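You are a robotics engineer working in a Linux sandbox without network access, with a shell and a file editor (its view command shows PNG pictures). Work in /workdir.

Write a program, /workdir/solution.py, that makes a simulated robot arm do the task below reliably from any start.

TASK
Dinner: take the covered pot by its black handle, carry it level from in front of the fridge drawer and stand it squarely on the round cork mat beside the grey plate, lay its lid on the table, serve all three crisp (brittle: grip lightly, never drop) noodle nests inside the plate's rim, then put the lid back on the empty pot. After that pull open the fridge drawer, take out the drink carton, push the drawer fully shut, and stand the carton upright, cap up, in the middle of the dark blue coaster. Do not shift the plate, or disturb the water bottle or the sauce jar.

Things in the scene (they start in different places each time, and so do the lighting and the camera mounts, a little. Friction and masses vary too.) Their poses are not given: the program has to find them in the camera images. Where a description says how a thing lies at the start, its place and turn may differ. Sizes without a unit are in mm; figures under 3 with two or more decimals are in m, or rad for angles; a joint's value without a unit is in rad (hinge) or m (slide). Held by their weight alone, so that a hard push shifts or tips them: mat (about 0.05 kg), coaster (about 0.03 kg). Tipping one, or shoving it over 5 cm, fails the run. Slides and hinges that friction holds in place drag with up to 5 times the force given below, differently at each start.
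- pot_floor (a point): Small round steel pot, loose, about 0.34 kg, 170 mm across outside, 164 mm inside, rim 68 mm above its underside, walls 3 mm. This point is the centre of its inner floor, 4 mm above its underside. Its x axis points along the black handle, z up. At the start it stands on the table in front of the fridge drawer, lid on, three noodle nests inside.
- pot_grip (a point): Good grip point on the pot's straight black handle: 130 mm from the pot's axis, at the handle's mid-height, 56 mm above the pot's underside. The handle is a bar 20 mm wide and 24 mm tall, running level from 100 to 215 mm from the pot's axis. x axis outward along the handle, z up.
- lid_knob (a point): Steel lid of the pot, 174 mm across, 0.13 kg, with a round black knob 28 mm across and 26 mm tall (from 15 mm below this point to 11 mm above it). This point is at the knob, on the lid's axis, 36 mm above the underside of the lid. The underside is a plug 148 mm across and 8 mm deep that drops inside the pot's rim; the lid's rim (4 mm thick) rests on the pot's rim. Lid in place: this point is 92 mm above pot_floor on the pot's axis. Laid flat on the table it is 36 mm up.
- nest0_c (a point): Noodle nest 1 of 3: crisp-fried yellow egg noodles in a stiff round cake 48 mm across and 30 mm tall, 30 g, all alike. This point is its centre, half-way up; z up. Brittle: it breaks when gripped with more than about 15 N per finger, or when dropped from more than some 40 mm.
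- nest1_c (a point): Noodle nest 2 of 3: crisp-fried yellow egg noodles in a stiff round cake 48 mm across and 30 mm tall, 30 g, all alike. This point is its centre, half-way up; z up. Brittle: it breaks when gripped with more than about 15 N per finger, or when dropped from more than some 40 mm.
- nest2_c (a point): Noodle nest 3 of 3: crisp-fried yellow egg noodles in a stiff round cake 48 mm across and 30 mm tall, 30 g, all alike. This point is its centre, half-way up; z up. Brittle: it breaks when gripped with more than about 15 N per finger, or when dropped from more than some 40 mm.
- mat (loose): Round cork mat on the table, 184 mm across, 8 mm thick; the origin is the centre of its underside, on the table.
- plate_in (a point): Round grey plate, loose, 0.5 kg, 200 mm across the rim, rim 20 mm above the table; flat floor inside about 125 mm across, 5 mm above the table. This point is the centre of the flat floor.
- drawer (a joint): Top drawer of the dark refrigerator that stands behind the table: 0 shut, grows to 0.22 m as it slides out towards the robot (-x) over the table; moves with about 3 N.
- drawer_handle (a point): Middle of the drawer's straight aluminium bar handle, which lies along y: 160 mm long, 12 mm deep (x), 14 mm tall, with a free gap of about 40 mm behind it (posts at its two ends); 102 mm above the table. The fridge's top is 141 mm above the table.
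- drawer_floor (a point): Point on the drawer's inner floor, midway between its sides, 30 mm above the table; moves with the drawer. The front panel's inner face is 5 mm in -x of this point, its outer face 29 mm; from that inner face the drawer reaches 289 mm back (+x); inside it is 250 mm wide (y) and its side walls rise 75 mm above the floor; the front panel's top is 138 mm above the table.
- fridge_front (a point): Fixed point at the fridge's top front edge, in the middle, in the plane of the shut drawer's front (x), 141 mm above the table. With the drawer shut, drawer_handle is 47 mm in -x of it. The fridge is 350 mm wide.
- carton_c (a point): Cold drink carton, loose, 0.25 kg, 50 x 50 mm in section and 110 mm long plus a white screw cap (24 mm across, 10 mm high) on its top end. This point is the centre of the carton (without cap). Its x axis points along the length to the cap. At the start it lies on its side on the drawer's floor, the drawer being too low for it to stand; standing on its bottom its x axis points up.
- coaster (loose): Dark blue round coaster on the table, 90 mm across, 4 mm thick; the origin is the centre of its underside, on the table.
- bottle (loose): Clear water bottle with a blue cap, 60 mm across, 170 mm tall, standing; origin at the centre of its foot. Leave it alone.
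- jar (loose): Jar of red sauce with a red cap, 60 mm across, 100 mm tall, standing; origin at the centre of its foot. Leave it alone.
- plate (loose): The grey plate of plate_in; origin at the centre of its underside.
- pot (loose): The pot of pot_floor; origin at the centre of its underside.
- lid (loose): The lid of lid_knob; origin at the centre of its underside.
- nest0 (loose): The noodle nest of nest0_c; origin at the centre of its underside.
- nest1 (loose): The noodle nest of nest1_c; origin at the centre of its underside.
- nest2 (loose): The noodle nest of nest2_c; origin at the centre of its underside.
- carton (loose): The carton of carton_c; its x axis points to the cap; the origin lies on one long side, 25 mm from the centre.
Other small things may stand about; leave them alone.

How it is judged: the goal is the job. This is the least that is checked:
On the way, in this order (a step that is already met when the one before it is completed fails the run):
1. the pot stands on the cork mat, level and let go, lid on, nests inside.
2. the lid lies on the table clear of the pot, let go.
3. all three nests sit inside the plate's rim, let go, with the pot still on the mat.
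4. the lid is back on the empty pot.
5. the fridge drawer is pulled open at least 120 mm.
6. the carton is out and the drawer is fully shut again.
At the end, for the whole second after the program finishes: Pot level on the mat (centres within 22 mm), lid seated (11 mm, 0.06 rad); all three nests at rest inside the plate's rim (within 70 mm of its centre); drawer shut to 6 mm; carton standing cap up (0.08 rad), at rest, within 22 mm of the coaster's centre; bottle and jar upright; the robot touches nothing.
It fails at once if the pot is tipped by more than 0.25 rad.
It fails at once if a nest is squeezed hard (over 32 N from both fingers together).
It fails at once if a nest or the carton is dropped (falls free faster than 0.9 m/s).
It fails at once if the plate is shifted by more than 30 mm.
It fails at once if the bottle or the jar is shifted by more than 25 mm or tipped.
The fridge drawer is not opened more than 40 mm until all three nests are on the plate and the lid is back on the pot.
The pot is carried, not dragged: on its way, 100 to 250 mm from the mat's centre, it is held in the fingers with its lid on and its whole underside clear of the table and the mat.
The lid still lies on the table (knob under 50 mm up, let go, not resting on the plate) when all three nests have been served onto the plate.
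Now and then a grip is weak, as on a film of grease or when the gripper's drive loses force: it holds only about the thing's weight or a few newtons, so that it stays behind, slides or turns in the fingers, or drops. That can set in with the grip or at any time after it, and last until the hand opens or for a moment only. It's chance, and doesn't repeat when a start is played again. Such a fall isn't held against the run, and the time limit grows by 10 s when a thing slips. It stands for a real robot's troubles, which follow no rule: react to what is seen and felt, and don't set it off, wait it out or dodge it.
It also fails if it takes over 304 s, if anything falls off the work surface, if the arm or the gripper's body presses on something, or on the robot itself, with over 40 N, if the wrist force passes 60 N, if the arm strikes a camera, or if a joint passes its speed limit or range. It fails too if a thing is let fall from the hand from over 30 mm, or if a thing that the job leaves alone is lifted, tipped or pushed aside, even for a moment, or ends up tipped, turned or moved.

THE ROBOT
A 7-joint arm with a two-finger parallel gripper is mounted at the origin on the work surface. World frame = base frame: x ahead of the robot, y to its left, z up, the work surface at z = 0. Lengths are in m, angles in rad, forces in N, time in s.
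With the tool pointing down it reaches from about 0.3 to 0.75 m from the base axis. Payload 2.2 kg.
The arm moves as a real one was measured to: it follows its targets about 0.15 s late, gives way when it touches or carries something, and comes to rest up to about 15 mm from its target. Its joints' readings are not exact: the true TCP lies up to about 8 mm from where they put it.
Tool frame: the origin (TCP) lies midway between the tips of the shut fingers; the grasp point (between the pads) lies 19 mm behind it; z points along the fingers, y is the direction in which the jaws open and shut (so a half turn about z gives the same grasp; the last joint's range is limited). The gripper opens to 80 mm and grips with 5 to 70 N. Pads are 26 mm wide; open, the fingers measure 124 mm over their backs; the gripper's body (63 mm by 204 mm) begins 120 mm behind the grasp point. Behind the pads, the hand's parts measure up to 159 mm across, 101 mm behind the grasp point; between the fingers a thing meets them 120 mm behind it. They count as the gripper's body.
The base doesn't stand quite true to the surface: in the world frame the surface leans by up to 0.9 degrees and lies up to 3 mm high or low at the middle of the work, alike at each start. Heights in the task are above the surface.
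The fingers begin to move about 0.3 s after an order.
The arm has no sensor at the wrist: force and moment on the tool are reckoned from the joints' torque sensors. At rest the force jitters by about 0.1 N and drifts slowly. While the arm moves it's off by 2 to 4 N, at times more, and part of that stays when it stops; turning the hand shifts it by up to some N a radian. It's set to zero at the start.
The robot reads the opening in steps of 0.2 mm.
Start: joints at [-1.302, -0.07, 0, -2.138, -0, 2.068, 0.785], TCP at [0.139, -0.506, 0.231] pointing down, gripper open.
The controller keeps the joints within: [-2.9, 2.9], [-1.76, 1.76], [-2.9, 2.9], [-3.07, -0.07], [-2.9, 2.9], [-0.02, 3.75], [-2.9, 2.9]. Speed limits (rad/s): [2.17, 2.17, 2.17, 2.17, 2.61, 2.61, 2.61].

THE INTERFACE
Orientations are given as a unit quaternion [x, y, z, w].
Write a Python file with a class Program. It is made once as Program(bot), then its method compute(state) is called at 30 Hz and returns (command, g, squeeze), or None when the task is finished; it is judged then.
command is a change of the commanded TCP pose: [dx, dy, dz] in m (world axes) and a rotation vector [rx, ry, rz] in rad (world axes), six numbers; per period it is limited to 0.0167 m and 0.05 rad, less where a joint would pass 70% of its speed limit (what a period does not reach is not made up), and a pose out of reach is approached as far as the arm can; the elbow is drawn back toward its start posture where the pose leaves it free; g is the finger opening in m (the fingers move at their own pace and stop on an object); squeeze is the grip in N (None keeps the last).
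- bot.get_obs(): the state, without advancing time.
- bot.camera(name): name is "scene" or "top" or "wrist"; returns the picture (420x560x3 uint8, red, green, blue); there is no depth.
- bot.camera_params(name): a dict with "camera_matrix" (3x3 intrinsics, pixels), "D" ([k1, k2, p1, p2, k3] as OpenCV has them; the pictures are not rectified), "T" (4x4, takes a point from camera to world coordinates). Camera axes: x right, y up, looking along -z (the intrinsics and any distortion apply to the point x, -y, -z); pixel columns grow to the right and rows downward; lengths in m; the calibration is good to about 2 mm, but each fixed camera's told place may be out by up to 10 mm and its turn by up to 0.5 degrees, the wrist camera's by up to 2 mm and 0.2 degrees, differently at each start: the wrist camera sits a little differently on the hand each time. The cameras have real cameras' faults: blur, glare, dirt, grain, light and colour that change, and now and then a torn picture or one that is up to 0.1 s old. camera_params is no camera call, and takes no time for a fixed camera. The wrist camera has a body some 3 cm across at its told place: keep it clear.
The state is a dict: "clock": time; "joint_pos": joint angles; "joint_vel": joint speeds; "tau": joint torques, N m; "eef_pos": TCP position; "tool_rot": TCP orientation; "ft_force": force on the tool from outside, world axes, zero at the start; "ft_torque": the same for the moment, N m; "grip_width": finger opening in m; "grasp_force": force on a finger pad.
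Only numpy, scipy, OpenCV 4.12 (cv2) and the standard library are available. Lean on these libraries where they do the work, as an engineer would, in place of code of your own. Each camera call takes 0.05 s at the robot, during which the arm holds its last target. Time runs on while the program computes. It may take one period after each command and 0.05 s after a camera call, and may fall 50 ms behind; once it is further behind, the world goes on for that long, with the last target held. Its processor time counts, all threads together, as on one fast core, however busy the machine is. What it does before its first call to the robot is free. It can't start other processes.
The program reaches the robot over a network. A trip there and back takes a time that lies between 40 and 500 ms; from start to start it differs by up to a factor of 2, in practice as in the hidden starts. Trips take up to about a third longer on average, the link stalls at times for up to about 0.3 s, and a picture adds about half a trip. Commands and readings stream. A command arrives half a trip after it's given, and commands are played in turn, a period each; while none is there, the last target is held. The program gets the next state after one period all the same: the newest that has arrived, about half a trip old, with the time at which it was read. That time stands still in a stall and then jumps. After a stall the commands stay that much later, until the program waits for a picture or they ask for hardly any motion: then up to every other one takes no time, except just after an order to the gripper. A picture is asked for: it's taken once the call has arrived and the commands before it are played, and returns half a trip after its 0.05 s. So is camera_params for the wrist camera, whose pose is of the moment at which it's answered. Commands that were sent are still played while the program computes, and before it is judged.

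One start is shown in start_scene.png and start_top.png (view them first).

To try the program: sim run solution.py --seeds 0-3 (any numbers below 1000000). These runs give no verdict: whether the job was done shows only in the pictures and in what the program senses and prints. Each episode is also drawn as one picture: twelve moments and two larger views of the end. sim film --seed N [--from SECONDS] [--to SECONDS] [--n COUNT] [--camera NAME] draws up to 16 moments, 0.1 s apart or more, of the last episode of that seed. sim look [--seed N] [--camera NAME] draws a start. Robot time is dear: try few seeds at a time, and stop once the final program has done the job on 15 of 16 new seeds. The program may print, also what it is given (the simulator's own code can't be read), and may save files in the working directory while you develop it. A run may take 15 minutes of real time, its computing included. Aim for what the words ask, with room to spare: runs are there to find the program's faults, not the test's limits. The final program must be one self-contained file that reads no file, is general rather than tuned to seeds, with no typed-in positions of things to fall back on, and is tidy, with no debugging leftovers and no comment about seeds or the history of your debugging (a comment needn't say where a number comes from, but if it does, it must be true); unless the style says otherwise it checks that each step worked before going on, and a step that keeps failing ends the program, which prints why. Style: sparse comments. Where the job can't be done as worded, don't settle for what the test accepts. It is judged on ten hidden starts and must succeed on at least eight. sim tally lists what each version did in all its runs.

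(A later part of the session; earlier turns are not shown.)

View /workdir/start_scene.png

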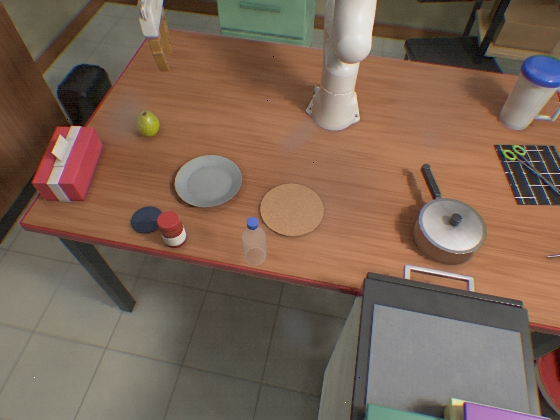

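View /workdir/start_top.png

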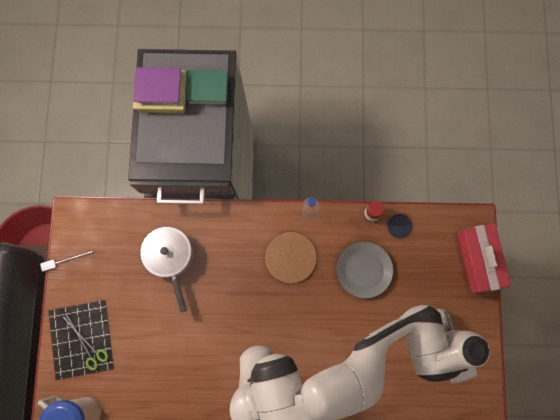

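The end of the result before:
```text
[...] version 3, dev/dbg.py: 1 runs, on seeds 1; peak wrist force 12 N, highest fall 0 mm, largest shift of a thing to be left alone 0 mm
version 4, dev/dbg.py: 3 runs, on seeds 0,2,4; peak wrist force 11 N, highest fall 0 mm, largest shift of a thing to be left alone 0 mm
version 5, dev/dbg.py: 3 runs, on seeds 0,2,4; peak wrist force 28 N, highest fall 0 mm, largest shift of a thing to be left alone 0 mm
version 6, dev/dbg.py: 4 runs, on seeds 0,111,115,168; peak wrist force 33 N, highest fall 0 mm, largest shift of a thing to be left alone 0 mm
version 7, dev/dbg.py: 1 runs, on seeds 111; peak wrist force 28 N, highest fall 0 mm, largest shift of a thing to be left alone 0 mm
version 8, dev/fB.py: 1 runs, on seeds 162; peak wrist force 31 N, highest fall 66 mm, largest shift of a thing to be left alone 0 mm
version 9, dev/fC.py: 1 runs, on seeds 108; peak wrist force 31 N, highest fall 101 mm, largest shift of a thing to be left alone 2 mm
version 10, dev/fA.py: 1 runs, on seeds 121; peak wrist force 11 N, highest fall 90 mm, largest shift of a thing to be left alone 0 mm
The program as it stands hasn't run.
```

```bash
cd /workdir && sed -n 280,410p dev/c_task.py
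```

```text
        reaches = POT_GRIP + np.arange(4) * 0.011
        grips = self.ground(self.things["pot"], 0.036) + np.outer(reaches, unit(self.handle))
        return reaches[np.argmax(np.minimum(clearance(grips[:, None] + hand, fridge), 0.006) - 0.1 * reaches)]

    def sight_pot(self):
        """Measure the covered pot and its handle; returns the height of its underside above the table."""
        yaw = self.handle + self.plan_carry()[0]
        guess = self.ground(self.things["pot"], 0.074)
        view = yield from self.look(guess + 0.09 * ramp(np.cos(yaw - self.handle), 0, 0.7) * unit(yaw), yaw, 0.23)
        lid, share = find_circle(view, guess, LID_RADIUS, 0.06)
        handle, contrast = find_pot_handle(view, lid - 0.072 * UP)
        if share < 0.3 or contrast < 0.1 or abs(lid[2] - guess[2]) > 0.025:
            raise Retry("the pot is not where it should be")
        self.things["pot"] = lid
        self.handle += (handle - self.handle + np.pi) % (2 * np.pi) - np.pi
        if "pot" not in self.levels:
            self.levels["pot"] = lid - 0.072 * UP
            self.things["bar"] = self.rough["bar"] + at(lid - self.rough["pot"], 0)
        return np.clip(lid[2] - self.ground(lid, 0.072)[2], 0, MAT_TOP)

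    def carry_pot(self, side, knots, reach, raised, support):
        """Carry low, so that a failing grip cannot tip the pot far, and tilted against its droop in the fingers."""
        arm, things = self.arm, self.things

        def holding(knot, lift, tilt=0.0):
            grip = self.ground(knot, 0.036 + lift) + reach * unit(knot[2])
            return pose(grip, knot[2] + side, -tilt * np.cos(side))

        stick = things["pot"] + np.outer([0.12, 0.16, 0.2], unit(self.handle))
        under_bar = self.fridge_distance(things["pot"]) < 0.1 or self.fridge_distance(stick).min() < 0.025
        first_lift = (raised + 0.017, 0.0) if under_bar else (0.036, POT_DROOP)
        yield from self.pick(holding(knots[0], raised), 0.04, POT_OPENING, (0.012, 0.026), 70, "pot's handle", 0.17)
        pivot = attitude(arm.ref).inv().apply(self.ground(knots[0], raised) - arm.ref[:3])
        yield from arm.move(holding(knots[0], *first_lift), speed=0.06)
        yield from arm.settle(0.004)
        yield from self.check_grip()
        weight, grip_watch = self.unloaded - arm.force(8)[2], arm.watch

        def watch():
            self.handle = arm.due[3] - side
            things["pot"] = arm.position - reach * unit(self.handle)
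            grip_watch()
            if self.unloaded - arm.force(9)[2] < 3.0:
                raise Retry("the pot has sunk in the fingers")
        arm.watch = watch
        yield from arm.move(holding(knots[1], *first_lift), *(holding(k, 0.04, POT_DROOP) for k in knots[2:]),
                            speed=0.14, spin=0.65, pivot=pivot)
        yield from arm.wait(arm.lag, trim=True)
        arm.watch = grip_watch
        things["pot"], self.handle = self.ground(knots[-1]), knots[-1][2]
        yield from self.set_down(holding(knots[-1], support), weight, 0.02)
        yield from self.release()
        yield from self.lift(0.04)

    def move_pot(self):
        things = self.things
        if self.lost is not None and gap(things["pot"], things["mat"]) > 0.1:
            self.locate((yield from self.look(things["mat"])), "mat", 0.04)
        self.lost = None
        raised = yield from self.sight_pot()
        side, knots = self.plan_carry()
        reach = self.handle_reach(self.handle + side)
        if reach > POT_GRIP + 0.015:
            # So long a lever will not hold all the way: only get clear of the fridge, then grip again.
            yield from self.carry_pot(side, [knots[0], knots[0] - (0.05, 0, 0)], reach, raised, 0.0)
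            raised = yield from self.sight_pot()
            side, knots = self.plan_carry()
            reach = self.handle_reach(self.handle + side)
        yield from self.carry_pot(side, knots, reach, raised, MAT_TOP)
        self.lid_yaw, _ = self.best_yaw(self.ground(things["mat"], 0.09), KNOB_OPENING)
        things["lid"] = self.ground(things["mat"], LID_ON_POT)
        things["pot"] = yield from self.sight_lid(self.lid_yaw)
        if gap(things["pot"], things["mat"]) > 0.013:
            raise Retry("the pot is off the middle of the mat")

    # ---- the lid

    def sight_lid(self, yaw):
        """Measure the lid, searching more widely if it is not where it was last put."""
        places = [(self.things["lid"], 0.05)]
        if self.lost is not None:
            places = [(self.ground(self.lost, z), 0.1) for z in (LID_ON_TABLE, LID_ON_POT + 0.004)]
        places += [(self.ground(self.things["pot"], LID_ON_POT), 0.08),
                   (self.before_fridge(0.16) + LID_ON_TABLE * UP, 0.12)]
        self.lost = None
        for guess, search in places:
            view = yield from self.look(guess, yaw)
            lid, share = find_lid(view, guess, search)
            if share > 0.3 and gap(lid, guess) > 0.03:
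                lid, share = find_lid((yield from self.look(lid, yaw)), lid, 0.03)
            if share > 0.3:
                self.things["lid"] = lid
                return lid
        raise Retry("the lid is not in sight")

    def move_lid(self, yaw, support, margin):
        """Carry the lid by its knob until its rim's top edge is at the point support."""
        lid = yield from self.sight_lid(yaw)
        level = min((self.ground(lid, z)[2] for z in (LID_ON_TABLE, LID_ON_POT)), key=lambda z: abs(z - lid[2]))
        grip = at(lid, lid[2] + np.clip(level - lid[2], -0.003, 0.003) + 0.012)
        yield from self.pick(pose(grip, yaw), 0.035, KNOB_OPENING, (0.019, 0.034), 40, "lid's knob", 0.15)
        yield from self.lift(0.02, 0.06)
        goal = pose(support + 0.012 * UP, yaw)
        yield from self.travel(goal + np.r_[0.028 * UP, 0, 0], self.ground(self.things["pot"], 0.128)[2], LID_RADIUS, 0.27)
        self.things["lid"] = support
        yield from self.set_down(goal, 1.3, margin)
        yield from self.release()
        yield from self.lift(0.035)
        return (yield from self.sight_lid(yaw))

    def remove_lid(self):
        pot, spot = self.things["pot"], self.before_fridge(0.16)
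        spot[1] = max(spot[1], pot[1] + 0.26) if spot[1] > pot[1] else min(spot[1], pot[1] - 0.26)
        lid = yield from self.move_lid(self.lid_yaw, self.ground(spot, LID_ON_TABLE), 0.008)
        if gap(lid, pot) < 0.2 or lid[2] > self.ground(lid, 0.024)[2]:
            raise Retry("the lid does not lie on the table")

    def replace_lid(self):
        if gap(self.things["lid"], self.things["pot"]) > 0.18 and self.lost is None:
            if (yield from self.sight_open_pot(self.lid_yaw)):
                raise Retry("the pot is not empty")
        seat = self.ground(self.things["pot"], LID_ON_POT)
        lid = yield from self.move_lid(self.lid_yaw, seat, 0.016)
        if gap(lid, seat) > 0.007 or abs(lid[2] - seat[2]) > 0.008:
            raise Retry("the lid is not seated")

    # ---- the nests

    def sight_open_pot(self, yaw):
        guess = self.ground(self.things["pot"], MAT_TOP + POT_RIM)
        view = yield from self.look(guess, yaw)
```

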